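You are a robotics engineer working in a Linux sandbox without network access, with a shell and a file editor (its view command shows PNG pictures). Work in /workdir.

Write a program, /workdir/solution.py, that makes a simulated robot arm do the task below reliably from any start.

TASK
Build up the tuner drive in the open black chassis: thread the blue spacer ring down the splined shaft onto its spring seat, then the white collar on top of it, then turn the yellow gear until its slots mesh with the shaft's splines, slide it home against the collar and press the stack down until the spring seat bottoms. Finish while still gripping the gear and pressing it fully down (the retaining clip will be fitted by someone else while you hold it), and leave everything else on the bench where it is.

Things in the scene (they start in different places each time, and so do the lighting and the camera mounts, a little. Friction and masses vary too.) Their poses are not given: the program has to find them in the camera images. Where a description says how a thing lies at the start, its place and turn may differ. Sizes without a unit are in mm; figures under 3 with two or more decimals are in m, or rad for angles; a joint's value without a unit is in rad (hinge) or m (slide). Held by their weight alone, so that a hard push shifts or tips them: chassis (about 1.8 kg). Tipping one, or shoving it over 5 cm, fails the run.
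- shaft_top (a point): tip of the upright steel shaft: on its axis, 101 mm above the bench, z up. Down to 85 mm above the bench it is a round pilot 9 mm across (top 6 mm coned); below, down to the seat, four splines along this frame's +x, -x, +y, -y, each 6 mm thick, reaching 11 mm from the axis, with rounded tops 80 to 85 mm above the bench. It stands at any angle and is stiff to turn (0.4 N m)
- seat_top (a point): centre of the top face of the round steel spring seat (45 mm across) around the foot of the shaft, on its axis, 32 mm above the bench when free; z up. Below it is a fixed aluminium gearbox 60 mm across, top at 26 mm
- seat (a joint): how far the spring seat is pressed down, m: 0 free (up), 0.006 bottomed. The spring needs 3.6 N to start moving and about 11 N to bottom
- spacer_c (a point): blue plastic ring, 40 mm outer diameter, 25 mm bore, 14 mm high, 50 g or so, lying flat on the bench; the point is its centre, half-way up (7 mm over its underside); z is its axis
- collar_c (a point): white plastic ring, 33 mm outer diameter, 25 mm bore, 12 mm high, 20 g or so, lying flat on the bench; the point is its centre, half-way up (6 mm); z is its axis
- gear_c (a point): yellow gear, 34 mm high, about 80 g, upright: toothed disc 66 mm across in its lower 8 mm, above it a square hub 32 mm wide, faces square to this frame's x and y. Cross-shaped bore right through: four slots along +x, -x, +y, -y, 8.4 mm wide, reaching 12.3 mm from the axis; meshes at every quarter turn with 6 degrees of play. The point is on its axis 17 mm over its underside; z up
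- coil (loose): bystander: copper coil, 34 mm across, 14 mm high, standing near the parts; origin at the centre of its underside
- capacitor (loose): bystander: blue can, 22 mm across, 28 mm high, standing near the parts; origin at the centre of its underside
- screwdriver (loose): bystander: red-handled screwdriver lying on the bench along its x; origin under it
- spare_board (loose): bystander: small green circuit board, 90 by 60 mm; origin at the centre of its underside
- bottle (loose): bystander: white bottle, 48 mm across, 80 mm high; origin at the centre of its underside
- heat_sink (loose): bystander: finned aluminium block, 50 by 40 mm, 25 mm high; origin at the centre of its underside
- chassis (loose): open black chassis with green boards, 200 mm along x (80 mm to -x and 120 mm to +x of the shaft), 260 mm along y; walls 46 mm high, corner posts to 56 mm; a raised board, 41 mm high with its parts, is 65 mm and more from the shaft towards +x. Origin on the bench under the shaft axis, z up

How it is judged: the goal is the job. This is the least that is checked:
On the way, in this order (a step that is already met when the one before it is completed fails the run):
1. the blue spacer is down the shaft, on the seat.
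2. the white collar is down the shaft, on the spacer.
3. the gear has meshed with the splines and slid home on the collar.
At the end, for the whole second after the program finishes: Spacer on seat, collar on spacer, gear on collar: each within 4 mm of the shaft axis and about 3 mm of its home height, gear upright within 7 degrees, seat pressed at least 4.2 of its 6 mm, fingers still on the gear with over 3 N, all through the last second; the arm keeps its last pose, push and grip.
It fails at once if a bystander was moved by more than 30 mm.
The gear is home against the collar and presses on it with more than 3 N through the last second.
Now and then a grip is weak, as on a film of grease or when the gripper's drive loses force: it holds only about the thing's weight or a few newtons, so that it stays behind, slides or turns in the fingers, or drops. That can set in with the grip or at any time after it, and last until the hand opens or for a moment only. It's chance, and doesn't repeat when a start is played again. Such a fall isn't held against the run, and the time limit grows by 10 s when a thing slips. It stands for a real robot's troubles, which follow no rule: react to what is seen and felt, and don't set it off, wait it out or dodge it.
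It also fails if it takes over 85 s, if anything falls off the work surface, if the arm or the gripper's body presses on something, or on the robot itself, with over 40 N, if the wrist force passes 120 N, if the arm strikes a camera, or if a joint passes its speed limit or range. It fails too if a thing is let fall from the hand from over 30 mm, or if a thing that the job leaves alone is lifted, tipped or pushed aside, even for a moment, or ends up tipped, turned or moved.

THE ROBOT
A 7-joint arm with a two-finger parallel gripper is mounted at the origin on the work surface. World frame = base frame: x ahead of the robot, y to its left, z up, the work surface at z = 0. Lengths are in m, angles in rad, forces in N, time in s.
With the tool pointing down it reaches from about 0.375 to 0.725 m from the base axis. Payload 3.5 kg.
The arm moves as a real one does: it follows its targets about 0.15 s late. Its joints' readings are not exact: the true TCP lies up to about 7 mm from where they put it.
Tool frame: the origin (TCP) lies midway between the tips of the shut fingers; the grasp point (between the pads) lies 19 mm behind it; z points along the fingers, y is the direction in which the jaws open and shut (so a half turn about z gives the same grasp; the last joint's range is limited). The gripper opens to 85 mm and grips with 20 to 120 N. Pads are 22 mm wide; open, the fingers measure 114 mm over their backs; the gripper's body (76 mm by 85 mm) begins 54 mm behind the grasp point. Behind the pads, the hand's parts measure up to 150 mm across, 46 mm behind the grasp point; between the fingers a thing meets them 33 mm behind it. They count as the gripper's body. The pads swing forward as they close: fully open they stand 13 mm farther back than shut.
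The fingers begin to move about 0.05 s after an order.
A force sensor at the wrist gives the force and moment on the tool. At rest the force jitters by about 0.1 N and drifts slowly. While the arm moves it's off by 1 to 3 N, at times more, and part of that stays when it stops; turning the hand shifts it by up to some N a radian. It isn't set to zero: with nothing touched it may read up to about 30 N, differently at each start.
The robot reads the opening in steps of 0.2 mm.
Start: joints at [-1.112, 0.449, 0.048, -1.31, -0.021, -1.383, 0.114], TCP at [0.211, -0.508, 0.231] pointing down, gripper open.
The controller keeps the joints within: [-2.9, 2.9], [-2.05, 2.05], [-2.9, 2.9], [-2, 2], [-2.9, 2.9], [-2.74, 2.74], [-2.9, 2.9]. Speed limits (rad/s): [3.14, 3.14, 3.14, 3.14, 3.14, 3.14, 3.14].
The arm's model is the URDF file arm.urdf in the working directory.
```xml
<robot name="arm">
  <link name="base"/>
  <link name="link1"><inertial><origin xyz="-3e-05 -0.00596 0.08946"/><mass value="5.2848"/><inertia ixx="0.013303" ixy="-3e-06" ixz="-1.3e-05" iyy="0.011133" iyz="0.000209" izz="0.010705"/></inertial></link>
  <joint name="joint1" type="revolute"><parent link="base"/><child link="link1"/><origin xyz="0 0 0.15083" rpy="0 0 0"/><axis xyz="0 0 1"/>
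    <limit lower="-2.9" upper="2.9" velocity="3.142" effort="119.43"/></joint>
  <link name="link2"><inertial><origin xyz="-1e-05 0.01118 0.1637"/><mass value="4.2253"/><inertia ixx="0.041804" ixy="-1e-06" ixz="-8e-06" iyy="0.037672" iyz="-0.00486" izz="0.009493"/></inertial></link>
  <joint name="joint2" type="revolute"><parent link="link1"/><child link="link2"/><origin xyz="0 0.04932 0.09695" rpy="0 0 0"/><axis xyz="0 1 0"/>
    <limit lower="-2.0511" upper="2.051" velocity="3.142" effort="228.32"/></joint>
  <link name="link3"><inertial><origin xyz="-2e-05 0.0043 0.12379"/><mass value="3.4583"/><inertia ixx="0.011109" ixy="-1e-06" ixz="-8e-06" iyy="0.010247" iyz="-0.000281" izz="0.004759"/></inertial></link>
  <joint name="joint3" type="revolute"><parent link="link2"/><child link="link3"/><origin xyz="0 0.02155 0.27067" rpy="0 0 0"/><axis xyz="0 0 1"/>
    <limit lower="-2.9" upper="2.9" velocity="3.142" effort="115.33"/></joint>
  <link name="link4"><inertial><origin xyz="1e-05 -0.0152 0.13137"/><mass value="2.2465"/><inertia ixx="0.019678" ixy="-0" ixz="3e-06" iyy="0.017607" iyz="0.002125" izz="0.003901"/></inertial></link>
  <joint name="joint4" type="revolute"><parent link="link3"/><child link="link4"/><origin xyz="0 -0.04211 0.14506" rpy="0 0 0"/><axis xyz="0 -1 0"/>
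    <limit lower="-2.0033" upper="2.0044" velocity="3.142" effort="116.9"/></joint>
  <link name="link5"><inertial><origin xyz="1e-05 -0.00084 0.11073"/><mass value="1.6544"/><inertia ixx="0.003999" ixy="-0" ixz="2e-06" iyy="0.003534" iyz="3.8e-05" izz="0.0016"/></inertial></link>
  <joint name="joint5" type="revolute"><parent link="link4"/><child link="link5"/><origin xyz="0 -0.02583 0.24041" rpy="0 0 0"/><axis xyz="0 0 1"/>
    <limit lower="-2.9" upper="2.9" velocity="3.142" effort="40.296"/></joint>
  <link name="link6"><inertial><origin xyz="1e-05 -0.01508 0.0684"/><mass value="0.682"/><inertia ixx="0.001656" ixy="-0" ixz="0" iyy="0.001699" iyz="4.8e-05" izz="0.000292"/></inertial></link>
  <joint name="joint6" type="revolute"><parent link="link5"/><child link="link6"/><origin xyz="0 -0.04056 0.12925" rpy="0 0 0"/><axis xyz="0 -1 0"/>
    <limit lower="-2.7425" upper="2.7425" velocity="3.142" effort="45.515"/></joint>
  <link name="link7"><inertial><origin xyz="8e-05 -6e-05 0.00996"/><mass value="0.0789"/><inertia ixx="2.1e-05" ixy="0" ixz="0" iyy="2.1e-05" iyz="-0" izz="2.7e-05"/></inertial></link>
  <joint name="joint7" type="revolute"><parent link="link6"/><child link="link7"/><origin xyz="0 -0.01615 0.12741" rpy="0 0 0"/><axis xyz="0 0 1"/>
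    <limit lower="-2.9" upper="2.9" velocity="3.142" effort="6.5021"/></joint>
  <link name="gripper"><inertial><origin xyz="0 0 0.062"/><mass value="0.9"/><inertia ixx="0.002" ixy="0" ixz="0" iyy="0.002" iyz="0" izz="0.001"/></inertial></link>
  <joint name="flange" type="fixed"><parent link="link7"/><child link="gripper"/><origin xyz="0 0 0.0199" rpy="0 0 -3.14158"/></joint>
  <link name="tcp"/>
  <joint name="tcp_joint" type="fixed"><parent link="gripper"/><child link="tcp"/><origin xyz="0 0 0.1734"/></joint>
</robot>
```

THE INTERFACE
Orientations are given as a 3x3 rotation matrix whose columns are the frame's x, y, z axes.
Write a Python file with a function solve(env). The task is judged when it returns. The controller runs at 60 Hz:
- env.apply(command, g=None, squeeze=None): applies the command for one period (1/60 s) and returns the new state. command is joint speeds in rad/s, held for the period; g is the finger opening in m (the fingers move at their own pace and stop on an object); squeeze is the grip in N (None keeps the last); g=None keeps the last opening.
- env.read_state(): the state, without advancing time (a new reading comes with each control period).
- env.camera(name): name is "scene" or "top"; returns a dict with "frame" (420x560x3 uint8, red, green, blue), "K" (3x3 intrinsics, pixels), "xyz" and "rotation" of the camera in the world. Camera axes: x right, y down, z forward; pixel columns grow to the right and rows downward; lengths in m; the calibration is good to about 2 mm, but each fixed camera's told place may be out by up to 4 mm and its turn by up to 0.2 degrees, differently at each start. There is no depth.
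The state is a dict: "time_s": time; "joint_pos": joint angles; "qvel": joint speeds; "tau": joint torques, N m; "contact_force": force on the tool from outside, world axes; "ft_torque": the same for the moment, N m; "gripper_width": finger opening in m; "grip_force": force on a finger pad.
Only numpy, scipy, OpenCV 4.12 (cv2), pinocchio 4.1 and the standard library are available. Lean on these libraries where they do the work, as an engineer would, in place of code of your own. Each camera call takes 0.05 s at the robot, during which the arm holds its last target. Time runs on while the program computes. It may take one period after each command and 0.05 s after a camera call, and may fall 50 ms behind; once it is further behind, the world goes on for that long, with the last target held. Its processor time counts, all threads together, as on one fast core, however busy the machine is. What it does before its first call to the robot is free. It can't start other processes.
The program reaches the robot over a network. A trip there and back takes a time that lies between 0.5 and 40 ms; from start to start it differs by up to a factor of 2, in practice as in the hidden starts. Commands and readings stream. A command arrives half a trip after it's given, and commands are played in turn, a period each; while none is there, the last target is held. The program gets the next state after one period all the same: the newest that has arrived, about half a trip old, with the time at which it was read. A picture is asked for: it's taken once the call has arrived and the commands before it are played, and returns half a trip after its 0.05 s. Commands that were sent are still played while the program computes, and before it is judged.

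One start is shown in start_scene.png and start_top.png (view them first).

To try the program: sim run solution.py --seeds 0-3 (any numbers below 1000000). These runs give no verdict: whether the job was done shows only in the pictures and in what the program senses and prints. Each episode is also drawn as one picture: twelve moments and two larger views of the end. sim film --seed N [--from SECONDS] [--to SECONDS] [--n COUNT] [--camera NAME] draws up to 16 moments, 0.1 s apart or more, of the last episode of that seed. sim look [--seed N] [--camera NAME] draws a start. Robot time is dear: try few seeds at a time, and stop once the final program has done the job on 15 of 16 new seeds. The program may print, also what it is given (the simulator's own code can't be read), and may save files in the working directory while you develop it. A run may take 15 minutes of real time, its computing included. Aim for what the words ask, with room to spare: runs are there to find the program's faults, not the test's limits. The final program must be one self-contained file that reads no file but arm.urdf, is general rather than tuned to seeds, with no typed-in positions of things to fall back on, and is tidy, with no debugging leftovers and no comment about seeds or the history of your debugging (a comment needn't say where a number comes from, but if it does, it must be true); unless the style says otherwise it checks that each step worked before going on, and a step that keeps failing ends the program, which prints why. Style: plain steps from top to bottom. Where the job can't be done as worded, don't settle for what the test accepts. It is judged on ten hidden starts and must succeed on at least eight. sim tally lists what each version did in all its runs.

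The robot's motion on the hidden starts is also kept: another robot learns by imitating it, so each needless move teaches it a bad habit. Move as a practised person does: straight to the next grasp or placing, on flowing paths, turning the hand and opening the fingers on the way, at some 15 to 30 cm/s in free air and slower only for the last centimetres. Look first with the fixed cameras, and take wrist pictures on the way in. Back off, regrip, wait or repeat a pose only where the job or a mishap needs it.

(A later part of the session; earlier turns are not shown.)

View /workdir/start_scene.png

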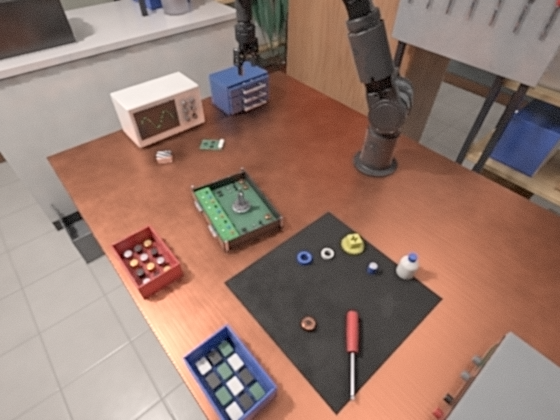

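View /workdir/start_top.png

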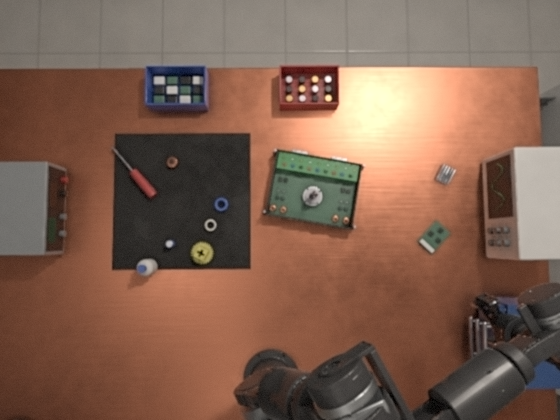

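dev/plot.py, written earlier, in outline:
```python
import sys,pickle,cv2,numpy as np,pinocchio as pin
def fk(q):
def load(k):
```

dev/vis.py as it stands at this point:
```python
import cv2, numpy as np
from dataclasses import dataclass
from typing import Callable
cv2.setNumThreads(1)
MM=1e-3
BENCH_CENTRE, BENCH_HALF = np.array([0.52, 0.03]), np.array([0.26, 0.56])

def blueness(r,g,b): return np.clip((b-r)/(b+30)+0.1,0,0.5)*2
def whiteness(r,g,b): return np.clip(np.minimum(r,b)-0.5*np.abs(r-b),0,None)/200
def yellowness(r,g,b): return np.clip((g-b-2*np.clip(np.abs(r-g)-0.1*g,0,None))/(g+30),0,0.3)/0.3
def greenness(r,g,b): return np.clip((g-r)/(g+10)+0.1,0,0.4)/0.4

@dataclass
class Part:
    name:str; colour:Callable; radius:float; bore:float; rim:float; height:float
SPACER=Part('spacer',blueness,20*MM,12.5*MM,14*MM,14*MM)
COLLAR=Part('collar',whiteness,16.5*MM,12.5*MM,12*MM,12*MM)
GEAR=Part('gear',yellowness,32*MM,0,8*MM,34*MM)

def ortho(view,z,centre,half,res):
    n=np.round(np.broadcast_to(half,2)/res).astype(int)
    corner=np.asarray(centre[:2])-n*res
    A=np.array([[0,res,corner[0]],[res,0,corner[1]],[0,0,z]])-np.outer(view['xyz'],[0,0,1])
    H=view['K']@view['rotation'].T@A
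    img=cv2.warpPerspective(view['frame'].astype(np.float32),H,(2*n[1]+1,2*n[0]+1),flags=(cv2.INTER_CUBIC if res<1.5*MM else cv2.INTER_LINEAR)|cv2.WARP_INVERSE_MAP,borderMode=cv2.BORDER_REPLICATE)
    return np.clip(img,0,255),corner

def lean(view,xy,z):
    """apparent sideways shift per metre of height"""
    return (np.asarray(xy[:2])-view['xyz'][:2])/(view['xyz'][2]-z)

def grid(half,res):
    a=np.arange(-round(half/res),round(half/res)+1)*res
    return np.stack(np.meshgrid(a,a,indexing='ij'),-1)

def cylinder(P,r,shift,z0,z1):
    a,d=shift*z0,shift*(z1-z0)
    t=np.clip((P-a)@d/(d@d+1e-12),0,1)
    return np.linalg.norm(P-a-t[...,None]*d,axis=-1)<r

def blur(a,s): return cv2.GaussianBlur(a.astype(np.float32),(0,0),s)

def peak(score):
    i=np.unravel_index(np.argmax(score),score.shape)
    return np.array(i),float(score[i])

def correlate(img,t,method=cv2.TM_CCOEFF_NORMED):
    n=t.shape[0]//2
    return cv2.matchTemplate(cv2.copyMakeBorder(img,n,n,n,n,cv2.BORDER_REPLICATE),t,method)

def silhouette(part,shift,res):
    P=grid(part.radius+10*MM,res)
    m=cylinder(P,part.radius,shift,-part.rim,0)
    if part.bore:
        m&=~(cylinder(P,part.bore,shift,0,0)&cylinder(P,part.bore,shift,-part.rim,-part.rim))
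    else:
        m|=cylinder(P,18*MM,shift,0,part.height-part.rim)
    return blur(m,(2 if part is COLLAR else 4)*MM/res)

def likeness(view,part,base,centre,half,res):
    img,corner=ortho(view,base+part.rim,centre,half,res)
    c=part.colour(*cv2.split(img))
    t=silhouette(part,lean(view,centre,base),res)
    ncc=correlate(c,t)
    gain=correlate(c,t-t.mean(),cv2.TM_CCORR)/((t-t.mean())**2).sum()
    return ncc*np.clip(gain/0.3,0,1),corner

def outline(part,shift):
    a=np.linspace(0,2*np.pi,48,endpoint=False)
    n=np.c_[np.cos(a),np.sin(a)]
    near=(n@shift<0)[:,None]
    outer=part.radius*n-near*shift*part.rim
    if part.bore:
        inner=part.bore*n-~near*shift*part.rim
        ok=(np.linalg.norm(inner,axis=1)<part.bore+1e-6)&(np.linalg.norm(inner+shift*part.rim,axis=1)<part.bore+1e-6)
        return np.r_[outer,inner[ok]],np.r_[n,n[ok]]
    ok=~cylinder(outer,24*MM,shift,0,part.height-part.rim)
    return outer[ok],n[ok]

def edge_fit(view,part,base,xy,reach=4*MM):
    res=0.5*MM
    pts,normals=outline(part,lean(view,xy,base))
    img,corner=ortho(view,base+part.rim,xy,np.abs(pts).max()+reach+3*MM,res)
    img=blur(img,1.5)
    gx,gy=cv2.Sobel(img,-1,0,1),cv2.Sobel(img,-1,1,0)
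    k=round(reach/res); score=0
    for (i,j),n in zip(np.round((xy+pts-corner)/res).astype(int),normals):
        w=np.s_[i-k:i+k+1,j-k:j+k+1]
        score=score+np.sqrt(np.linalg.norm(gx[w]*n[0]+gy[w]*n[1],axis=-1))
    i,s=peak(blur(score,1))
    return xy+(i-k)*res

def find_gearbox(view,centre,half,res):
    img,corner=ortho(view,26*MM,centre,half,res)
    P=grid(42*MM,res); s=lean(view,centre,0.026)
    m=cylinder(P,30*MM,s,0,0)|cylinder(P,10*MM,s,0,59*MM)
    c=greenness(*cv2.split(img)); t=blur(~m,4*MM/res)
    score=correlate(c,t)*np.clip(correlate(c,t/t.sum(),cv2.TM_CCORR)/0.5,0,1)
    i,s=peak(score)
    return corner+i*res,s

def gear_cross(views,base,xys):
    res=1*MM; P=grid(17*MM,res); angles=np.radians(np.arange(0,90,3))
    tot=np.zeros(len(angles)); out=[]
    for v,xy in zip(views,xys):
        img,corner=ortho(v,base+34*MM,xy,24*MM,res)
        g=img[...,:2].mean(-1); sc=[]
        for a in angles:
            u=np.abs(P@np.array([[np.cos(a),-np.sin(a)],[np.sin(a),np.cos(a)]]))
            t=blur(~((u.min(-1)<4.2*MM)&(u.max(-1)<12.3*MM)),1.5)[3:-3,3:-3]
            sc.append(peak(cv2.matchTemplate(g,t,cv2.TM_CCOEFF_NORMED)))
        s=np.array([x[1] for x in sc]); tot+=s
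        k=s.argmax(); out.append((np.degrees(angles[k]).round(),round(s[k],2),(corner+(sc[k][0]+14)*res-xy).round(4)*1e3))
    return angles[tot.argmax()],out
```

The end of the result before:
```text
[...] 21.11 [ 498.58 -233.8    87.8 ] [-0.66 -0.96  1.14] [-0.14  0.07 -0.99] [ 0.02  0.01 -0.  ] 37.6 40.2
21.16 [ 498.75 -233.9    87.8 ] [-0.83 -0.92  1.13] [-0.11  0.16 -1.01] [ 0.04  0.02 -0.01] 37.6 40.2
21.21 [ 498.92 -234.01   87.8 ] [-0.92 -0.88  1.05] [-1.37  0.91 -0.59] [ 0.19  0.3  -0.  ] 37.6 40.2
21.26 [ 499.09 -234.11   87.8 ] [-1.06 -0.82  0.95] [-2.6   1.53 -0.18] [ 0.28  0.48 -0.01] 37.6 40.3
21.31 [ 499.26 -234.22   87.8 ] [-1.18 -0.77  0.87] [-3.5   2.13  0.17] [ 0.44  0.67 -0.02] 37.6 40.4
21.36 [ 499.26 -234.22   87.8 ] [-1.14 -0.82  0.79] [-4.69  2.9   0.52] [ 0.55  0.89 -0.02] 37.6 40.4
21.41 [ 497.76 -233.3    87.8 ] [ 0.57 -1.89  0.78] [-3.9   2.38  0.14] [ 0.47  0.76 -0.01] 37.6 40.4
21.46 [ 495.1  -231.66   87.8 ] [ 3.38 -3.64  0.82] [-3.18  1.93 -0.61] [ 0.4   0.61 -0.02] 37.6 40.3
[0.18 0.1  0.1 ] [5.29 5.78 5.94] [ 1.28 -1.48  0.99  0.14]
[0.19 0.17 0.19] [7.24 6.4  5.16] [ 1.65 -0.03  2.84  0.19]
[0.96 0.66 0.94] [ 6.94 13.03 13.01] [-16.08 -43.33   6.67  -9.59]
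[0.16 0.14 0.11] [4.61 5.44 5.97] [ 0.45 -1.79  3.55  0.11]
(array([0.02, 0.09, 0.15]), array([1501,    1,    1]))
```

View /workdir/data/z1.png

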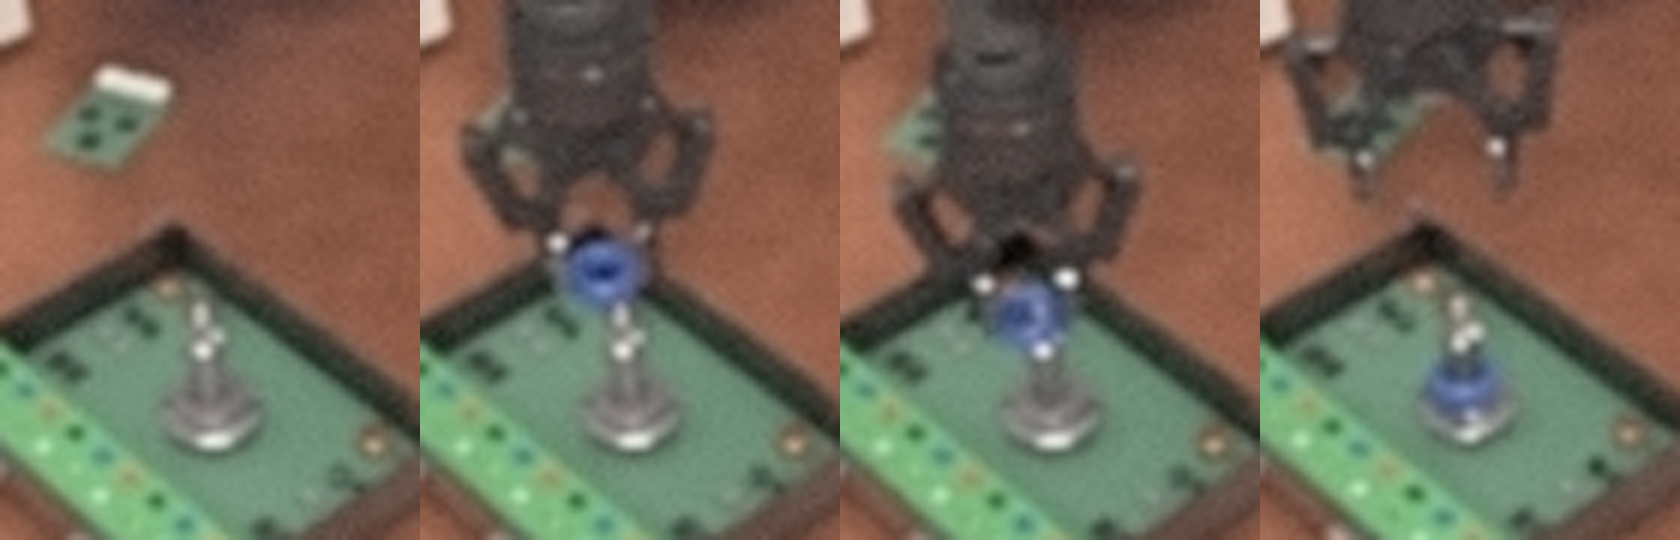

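```bash
cd /workdir; sim tally; cat > dev/v6.py <<'E'
import sys;sys.path.insert(0,'dev')
from plot import *
d,pics=load('30013')
k=10
e=(d['q'][k:]-d['qc'][:-k])*1e3; t=d['t'][k:]
e=np.clip(e,-8,8)
c=np.clip(d['m'][k:,:3]-d['c'][:-k,:3],-5,5)
plot(t,[('e1 e2 e3',e[:,:3]),('e4 e5 e6 e7',e[:,3:]),('cart',c),('tau1,3',d['tau'][k:,[0,2]]),('tau2',d['tau'][k:,1]),('Tz',d['T'][k:,2])],'data/p.png')
E
python dev/v6.py
```

View /workdir/data/p.png

```text
version 1, dev/grab.py: 6 runs, on seeds 0-5; peak wrist force 0 N, highest fall 0 mm, largest shift of a thing to be left alone 0 mm
version 2, dev/run.py: 1 runs, on seeds 3; peak wrist force 26 N, highest fall 15 mm, largest shift of a thing to be left alone 0 mm
The program as it stands hasn't run.
```

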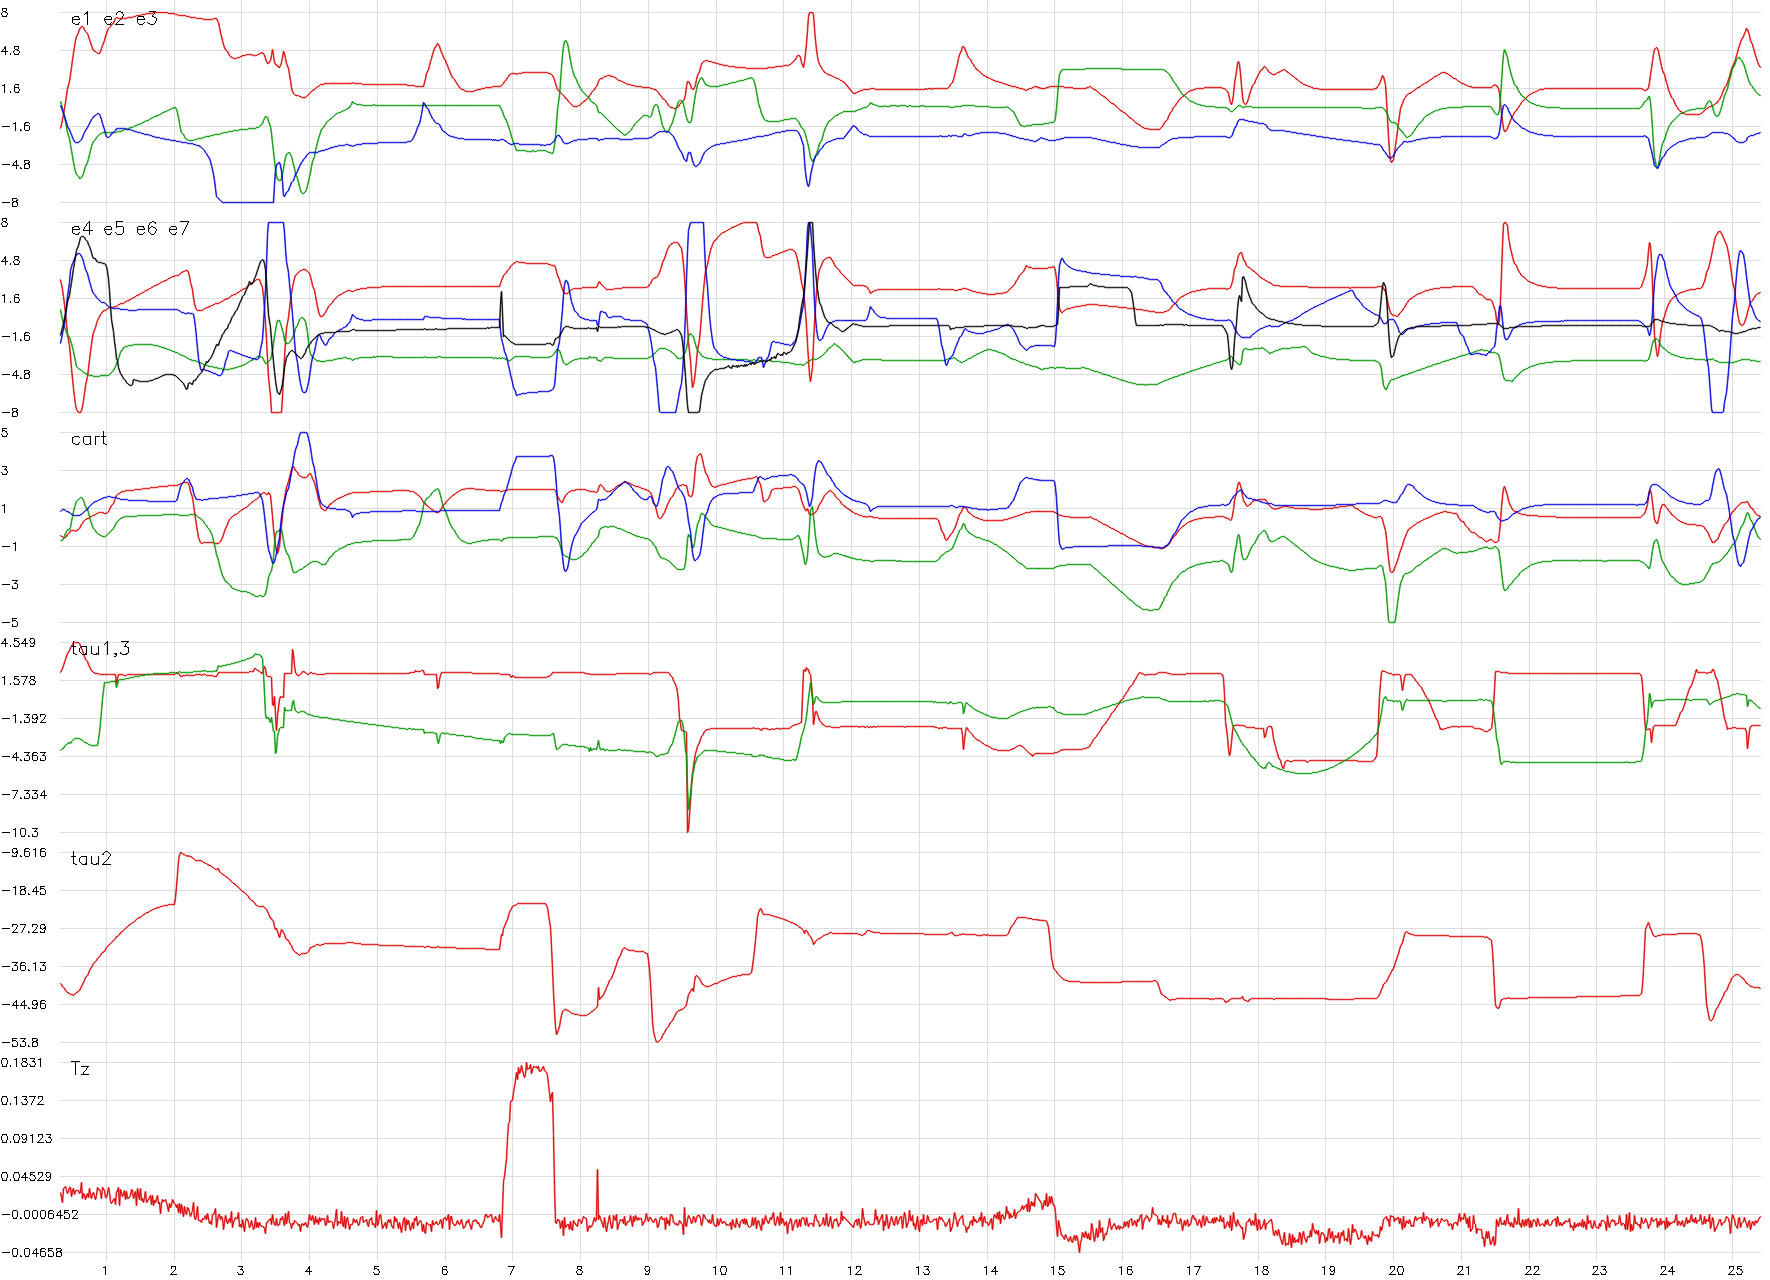

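```bash
cd /workdir; cat > dev/v7.py <<'E'
import sys;sys.path.insert(0,'dev')
from vis import *
import pickle,glob,time
np.set_printoptions(precision=1,suppress=True,linewidth=200)
D=[pickle.load(open(f,'rb')) for f in sorted(glob.glob('data/g*.pkl'))]
def gb(view,centre,h,col,rs,sig):
    res=.5*MM
    img,corner=ortho(view,26*MM,centre,55*MM,res)
    P=grid(42*MM,res); s=lean(view,centre,0.026)
    m=cylinder(P,30*MM,s,-h,0)|cylinder(P,rs,s,0,59*MM)
    i,q=peak(correlate(col(*cv2.split(img)),blur(~m,sig/res))); return corner+i*res,q
ref=[]
for d in D:
    T,S=d['top'][0],d['scene'][0]
    sc,c=likeness(T,COLLAR,0,BENCH_CENTRE,BENCH_HALF,2*MM); xy=c+peak(sc)[0]*2*MM; r=[]
    for v in(T,S):
        sc,c=likeness(v,COLLAR,0,xy,.04,MM/2); r.append(c+peak(sc)[0]*MM/2)
    ref.append((r[1]-r[0],find_gearbox(T,BENCH_CENTRE,BENCH_HALF,2*MM)[0]))
for col in (greenness,lambda r,g,b:g-r):
 for h in (0,.008,.014,.02):
  for sig in (.004,.006):
    o=[]
    for d,(st,xy) in zip(D,ref):
        a,q=gb(d['top'][0],xy,h,col,.009,sig);b,q2=gb(d['scene'][0],xy,h,col,.009,sig); o.append([*(b-a-st)*1e3,q*1e3,q2*1e3])
    print(h,sig,np.mean(o,0),np.std(o,0))
o=[]
for d in D:
    im,c=ortho(d['top'][0],.014,BENCH_CENTRE,BENCH_HALF,.003)
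    t=time.time()
    bg=cv2.medianBlur(im.astype('u1'),45).astype('f')
    s=np.clip((im*bg).sum(-1)/(bg*bg).sum(-1),0,1.15)[...,None]
    fg=(np.linalg.norm(im-s*bg,axis=-1)>28)&(im.max(-1)>70)
    fg=cv2.morphologyEx(fg.astype('u1'),cv2.MORPH_OPEN,np.ones((2,2)))
    w=whiteness(*cv2.split(im)); P=grid(.036,.003); tt=blur(np.linalg.norm(P,axis=-1)<.024,1)
    big=cv2.erode((fg*255),cv2.getStructuringElement(cv2.MORPH_ELLIPSE,(11,11)))>0
    o.append(np.hstack([im,np.dstack([fg*255,fg*255*~big,fg*255*~big])]))
print(time.time()-t)
cv2.imwrite('data/z2.png',cv2.resize(np.vstack(o)[:,:,::-1].astype('u1'),None,fx=1.5,fy=1.5))
E
python dev/v7.py
```

View /workdir/data/z2.png

```text
0 0.004 [  6.2   6.4 987.8 962.9] [ 1.   2.4  4.9 11.2]
0 0.006 [  6.4   6.5 990.  974.6] [1.  2.4 6.  7.9]
0.008 0.004 [  2.7   2.3 989.1 962.9] [1.1 2.3 3.5 3.9]
0.008 0.006 [  2.9   2.3 991.1 974.1] [1.2 2.2 4.6 3.8]
0.014 0.004 [  0.2  -1.7 988.7 940. ] [1.  2.2 3.3 7.6]
0.014 0.006 [ -0.1  -1.8 990.8 951.3] [1.  2.3 4.2 8.2]
0.02 0.004 [ -2.7  -4.2 987.  909.6] [ 1.1  2.5  3.9 11.6]
0.02 0.006 [ -2.8  -4.6 989.6 923. ] [ 1.2  2.4  4.2 11.8]
0 0.004 [  6.6   7.  977.8 955.7] [ 0.8  2.4  2.  12.1]
0 0.006 [  6.9   7.3 986.5 972.2] [1.  2.7 2.3 9.5]
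0.008 0.004 [  3.7   3.1 980.2 961. ] [0.8 2.2 1.9 4.9]
0.008 0.006 [  3.7   3.1 988.8 977.7] [0.8 2.2 1.  2.7]
0.014 0.004 [  1.   -0.4 980.7 944.3] [0.7 2.2 2.6 2.6]
0.014 0.006 [  0.9  -0.5 989.4 959.2] [0.8 2.3 0.7 2.2]
0.02 0.004 [ -1.3  -2.7 980.3 919.4] [0.7 2.4 3.5 5.6]
0.02 0.006 [ -1.6  -3.2 989.3 934.1] [0.7 2.2 1.4 5.3]
0.00883793830871582
```

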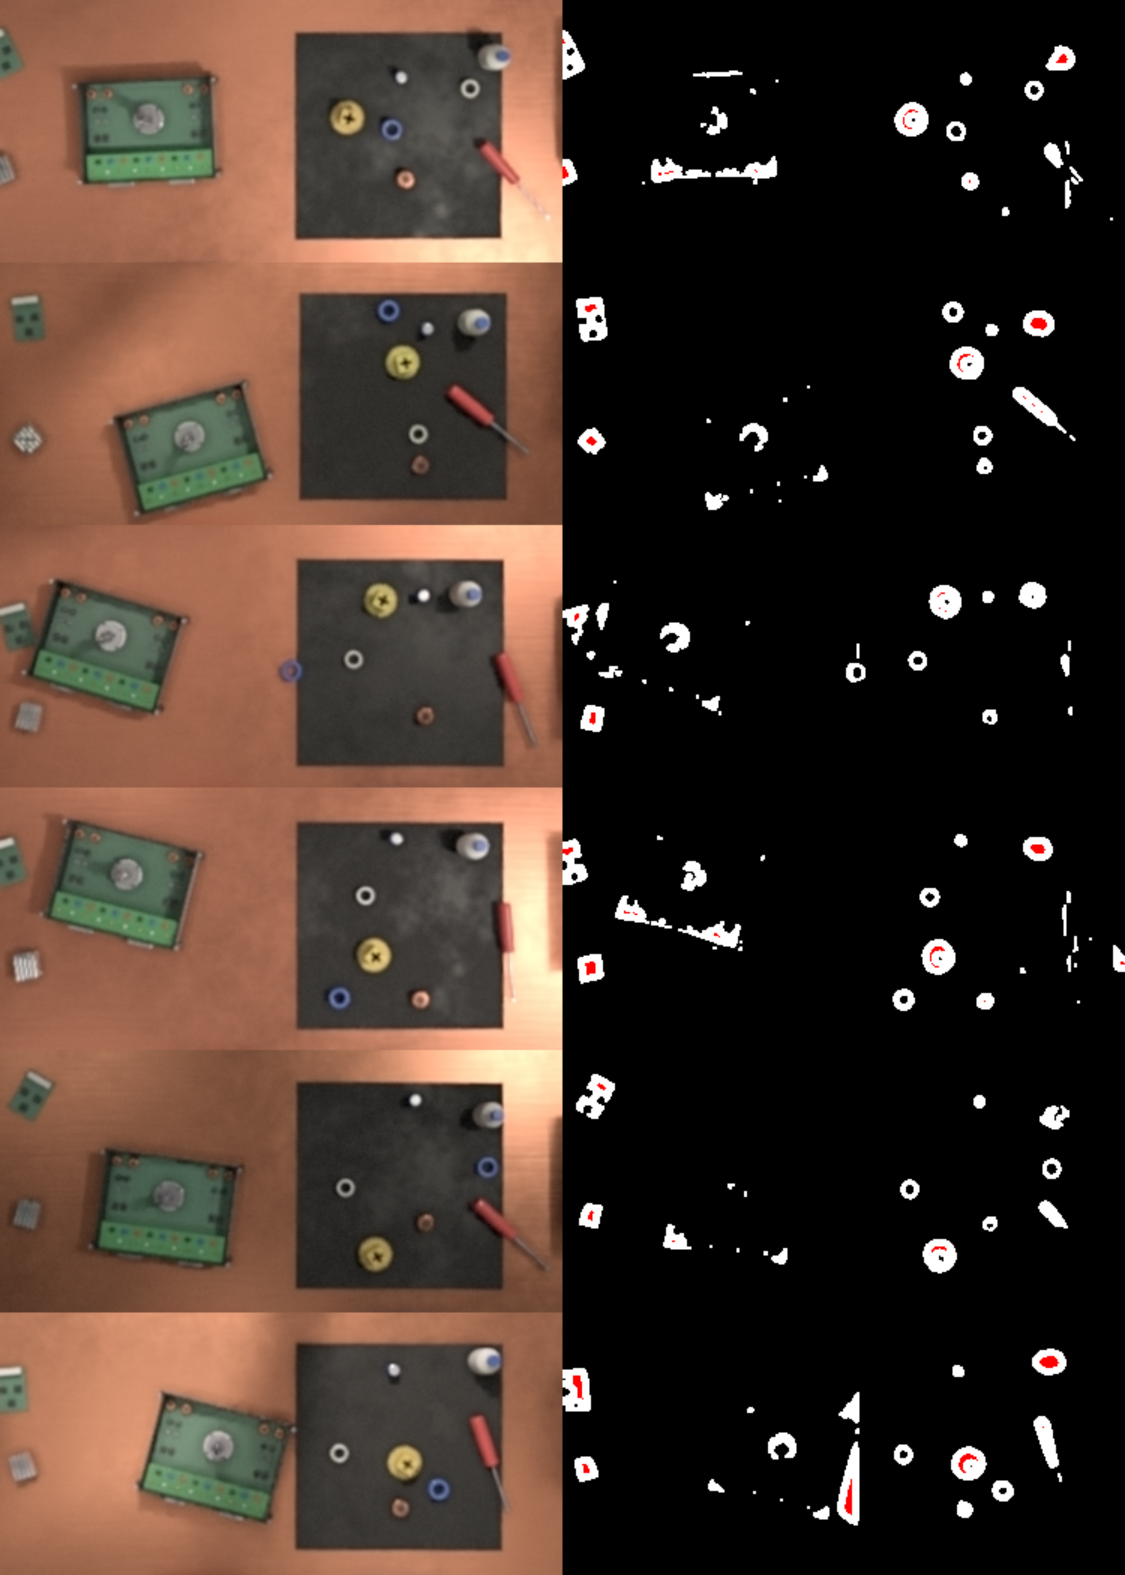

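```bash
cd /workdir; cat > dev/arm.py <<'E'
import pinocchio as pin
from collections import deque
DT=1/60
START_JOINTS=np.array([-1.112, 0.449, 0.048, -1.31, -0.021, -1.383, 0.114])
def tool_rotation(yaw):
    c,s=np.cos(yaw),np.sin(yaw)
    return np.array([[c,s,0],[s,-c,0],[0,0,-1.]])
class Arm:
    def __init__(self,env):
        self.env=env
        self.model=pin.buildModelFromUrdf('arm.urdf'); self.data=self.model.createData(); self.frame=self.model.getFrameId('tcp')
        self.q=START_JOINTS.copy()
        M=self.fk(self.q); self.p=M.translation.copy(); self.yaw=np.arctan2(M.rotation[1,0],M.rotation[0,0])
        self.state=env.read_state(); self.wrenches=deque(maxlen=6); self.zero=np.zeros(4); self.opening=.085; self.squeeze=40
    def fk(self,q):
        pin.framesForwardKinematics(self.model,self.data,q); return self.data.oMf[self.frame]
    @property
    def tcp(self): return self.fk(np.array(self.state['joint_pos'])).translation.copy()
    def feel(self):
        w=np.mean(list(self.wrenches)[-2:],0)-self.zero
        return np.array([-w[2],w[1]])/.17,w[0],w[3]
    def step(self,p=None,yaw=None):
        if p is not None: self.p=np.array(p,float)
        if yaw is not None: self.yaw=yaw
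        M=self.fk(self.q)
        e=np.r_[self.p-M.translation,pin.log3(tool_rotation(self.yaw)@M.rotation.T)]
        J=pin.computeFrameJacobian(self.model,self.data,self.q,self.frame,pin.LOCAL_WORLD_ALIGNED)
        Ji=J.T@np.linalg.inv(J@J.T+1e-6*np.eye(6))
        rest=np.zeros(7); rest[2]=-0.01*self.q[2]
        dq=Ji@(e-J@rest)+rest
        dq/=max(1,np.abs(dq).max()/(2.4*DT))
        self.q=self.q+dq
        self.state=self.env.apply(dq/DT,self.opening,self.squeeze)
        self.wrenches.append(np.r_[self.state['contact_force'][2],self.state['ft_torque']])
    def wait(self,t):
        for _ in range(round(t/DT)): self.step()
    def tare(self): self.zero=np.mean(self.wrenches,0)
    def move(self,*legs,blend=.5):
        def polar(p,yaw): return np.array([np.hypot(p[0],p[1]),np.arctan2(p[1],p[0]),p[2],yaw])
        a=polar(self.p,self.yaw); n=round(blend/DT); raw=[a]*n
        for xy,z,speed,*yaw in legs:
            b=polar([*xy,z],yaw[0] if yaw else a[3]); d=b-a
            T=max(np.linalg.norm([d[0],d[1]*(a[0]+b[0])/2,d[2]])/speed,abs(d[3])/1.3,DT)
            raw+=list(np.linspace(a,b,round(T/DT)+1)[1:]); a=b
        raw=np.array(raw+[a]*(n-1)); w=np.hanning(n+2)[1:-1]; w/=w.sum()
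        for i in range(1,len(raw)-n+1):
            r,t,z,yaw=w@raw[i:i+n]
            self.step([r*np.cos(t),r*np.sin(t),z],yaw)
E
cat > dev/exp2.py <<'E'
def setback(w): return .057*(.9954-np.sqrt(1-(w/.114-.096)**2))
def solve(env):
    np.set_printoptions(precision=1,suppress=True)
    arm=Arm(env); T,S=env.camera('top'),env.camera('scene')
    def find(part):
        sc,c=likeness(T,part,0,BENCH_CENTRE,BENCH_HALF,2*MM); xy=c+peak(sc)[0]*2*MM
        r=[]
        for v in (T,S):
            sc,c=likeness(v,part,0,xy,part.radius+25*MM,MM); r.append(c+peak(sc)[0]*MM)
        return np.array(r)
    xy,s=find_gearbox(T,BENCH_CENTRE,BENCH_HALF,2*MM); st,_=find_gearbox(T,xy,55*MM,.5*MM); ss,_=find_gearbox(S,xy,55*MM,.5*MM)
    shaft=(st+ss)/2
    d=shaft-S['xyz'][:2]; face=np.arctan2(-d[1],-d[0])
    found={p.name:find(p) for p in (SPACER,COLLAR,GEAR)}
    im,c=ortho(T,.014,BENCH_CENTRE,BENCH_HALF,.003)
    bg=cv2.medianBlur(im.astype('u1'),45).astype('f')
    s=np.clip((im*bg).sum(-1)/(bg*bg).sum(-1),0,1.15)[...,None]
    obst=c+np.argwhere((np.linalg.norm(im-s*bg,axis=-1)>28)&(im.max(-1)>70))*.003
    zerr=None; print('shaft T,S',st*1e3,ss*1e3)
    for part,width,tips,home in ((SPACER,.04,.004,.032),(COLLAR,.033,.0035,.046),(GEAR,.032,.009,.058)):
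        r=found[part.name]; p=r.mean(0); g=width+.026
        obst=obst[np.linalg.norm(obst-r[0],axis=1)>part.radius+.009]
        if part is GEAR:
            a=gear_cross((T,S),0,r)[0]; ys=a+np.pi/2*np.arange(-1,2)
        else: ys=face+np.radians(np.arange(-90,90,5))
        def sc(y):
            u=np.abs((obst-r[0])@tool_rotation(y)[:2,:2])-[.013,g/2+.015]
            return min(np.linalg.norm(np.maximum(u,0),axis=1).min(),.02)-.003*abs(y-face)
        yaw=max(ys,key=sc)
        arm.opening=g
        up=[] if zerr is None else [(arm.p[:2],.135,.2)]
        if zerr is None:
            arm.move((p,.125,.28,yaw),(p,.009-setback(g),.18))
            while arm.state['grip_force']<1 and arm.p[2]>-.025: arm.step(arm.p-[0,0,.014*DT])
            zerr=arm.tcp[2]+setback(g); print('zerr',zerr*1e3)
            arm.p[2]=arm.tcp[2]
            arm.move((p,zerr+tips-setback(width),.1),blend=.1)
        else:
            arm.move(*up,(p,.125,.28,yaw),(p,zerr+tips-setback(width),.18))
        arm.wait(.1); arm.squeeze=60 if part is GEAR else 40
        for _ in range(50):
            arm.opening=max(0,arm.opening-.09*DT); arm.step()
            if arm.state['grip_force']>15: break
        arm.opening=0; arm.wait(.1); hang=arm.tcp[2]; env.camera('scene')
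        print(part.name,'T,S',r[0]*1e3,r[1]*1e3,'yaw',np.degrees(yaw-face),'clr',sc(yaw)*1e3,'w',arm.state['gripper_width']*1e3,arm.state['grip_force'])
        arm.move((p,.12,.2),(shaft,hang+.125,.28,face)); arm.wait(.25); arm.tare()
        v=env.camera('scene'); arm.step(); at=arm.tcp
        if arm.state['gripper_width']<.02: print('LOST'); return
        scm,c=likeness(v,part,at[2]-hang,at,part.radius+.025,.5*MM); k,q=peak(scm); seen=c+k*.5*MM
        aim=at[:2]+ss-seen
        arm.move((aim,hang+.106,.08),blend=.25)
        t0=arm.state['time_s']; on=[]; stall=0; turned=0
        while True:
            side,fz,tz=arm.feel(); b=arm.tcp[2]-hang; bc=arm.p[2]-hang
            n=np.linalg.norm(side); vl=side/max(n,1e-6)*np.clip((n-.5)*3*MM,0,6*MM)
            vz=.02 if bc>.09 else .011 if bc>.077 else .05 if bc>home+.02 else .012
            w=0
            if part is GEAR:
                if b<.09 and b>.075 and fz>2.5: w=.6*np.clip(1+tz/.15,-.3,1)
                else: w=np.sign(tz)*np.clip((abs(tz)-.04)*2,0,.3)
            lim=18 if (part is GEAR and b<.066) else 3.5
            if lim==18 and fz>9: vz=.004
            if fz>lim: vz=0 if fz<lim+12 else -.005
            stall=stall+DT if vz<=0 else 0
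            if b<.075: on.append(arm.tcp[:2])
            if b<.07 and stall>.15: break
            if stall>3.5 or b<.02: print('STALL',b); return
            arm.step(arm.p+np.r_[vl,-vz]*DT,arm.yaw+w*DT)
        on=np.mean(on,0)
        print('  seen-tcp',(seen-at[:2])*1e3,'q %.2f'%q,'aim err',(on-aim)*1e3,'bottom %.1f tcp %.1f fz %.1f t %.1f-%.1f turn %.0f'%(b*1e3,(arm.tcp[2]-zerr)*1e3,fz,t0,arm.state['time_s'],np.degrees(arm.yaw-face)))
        ss=ss+(on-aim)*.7; shaft=on
        if part is not GEAR: arm.opening=.059; arm.wait(.25)
        env.camera('scene')
E
python - <<'E'
s=open('/workdir/dev/vis.py').read()
s=s.replace("m=cylinder(P,30*MM,s,0,0)|cylinder(P,10*MM","m=cylinder(P,30*MM,s,-11*MM,0)|cylinder(P,9*MM")
open('/workdir/dev/vis.py','w').write(s)
E
cat dev/vis.py dev/arm.py dev/exp2.py dev/rec.py > dev/run.py; sim run dev/run.py --seeds 0-2
```

```text
seed 0: ran (44.93 s, 0.06 s of it while the program computed)
  peaks (forces smoothed over 0.04 s; joint_speed as a share of its limit): {'wrist_N': 21.31, 'joint_speed': 0.39}
  printed:
    shaft T,S [ 478.  -308.5] [ 468.  -313.5]
    zerr 1.3539966456547117
    spacer T,S [550.  56.] [539.  50.] yaw -55.0 clr 13.851176355900332 w 37.848 40.10387124493718
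      seen-tcp [-2.5 -3.5] q 0.96 aim err [5.  7.8] bottom 31.1 tcp 33.7 fz 5.1 t 8.6-14.3 turn -0
    collar T,S [527. 176.] [515. 171.] yaw 0.0 clr 20.0 w 30.128999999999998 39.68065469933208
      seen-tcp [-6. -8.] q 0.71 aim err [-3.1 -5.2] bottom 43.7 tcp 46.7 fz 5.1 t 22.3-27.3 turn -0
    gear T,S [408. 232.] [396. 227.] yaw 1.9977977932261715 clr 19.895395552157378 w 30.875999999999998 59.942665100097656
    STALL 0.0824007371222614
    log 33490 end 43.5583
seed 1: ran (11.55 s)
  peaks (forces smoothed over 0.04 s; joint_speed as a share of its limit): {'wrist_N': 13.25, 'joint_speed': 0.34}
  printed:
    shaft T,S [ 603.5 -152.5] [ 606.  -158.5]
    zerr 1.7608889141550923
    spacer T,S [357. 246.] [362. 240.] yaw -55.0 clr 17.120206734209354 w 0.0 0.0
    LOST
    log 08971 end 10.2333
seed 2: ran (40.53 s, 0.06 s of it while the program computed)
  peaks (forces smoothed over 0.04 s; joint_speed as a share of its limit): {'wrist_N': 29.05, 'joint_speed': 0.2}
  printed:
    shaft T,S [ 430.5 -277.5] [ 426.5 -270.5]
    zerr 1.9293538589713524
    spacer T,S [680. 144.] [673. 150.] yaw 0.0 clr 20.0 w 37.848 40.115892961621284
      seen-tcp [4.  3.5] q 0.96 aim err [0.7 0.7] bottom 27.8 tcp 30.5 fz 3.8 t 9.7-14.5 turn 0
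    collar T,S [474. 200.] [468. 202.] yaw 0.0 clr 20.0 w 30.627 38.78895929083228
      seen-tcp [ 1. -2.] q 0.91 aim err [0.1 0.1] bottom 43.6 tcp 46.7 fz 5.5 t 22.6-26.8 turn 0
    gear T,S [595. 219.] [587. 219.] yaw -11.710275480487734 clr 19.386851409649783 w 30.875999999999998 60.915702134370804
    STALL 0.09963984056034333
    log 02516 end 39.15
seed 0 drawn, picture: /workdir/pics/film_10_0.png
seed 1 drawn, picture: /workdir/pics/film_10_1.png
seed 2 drawn, picture: /workdir/pics/film_10_2.png
3 run
```

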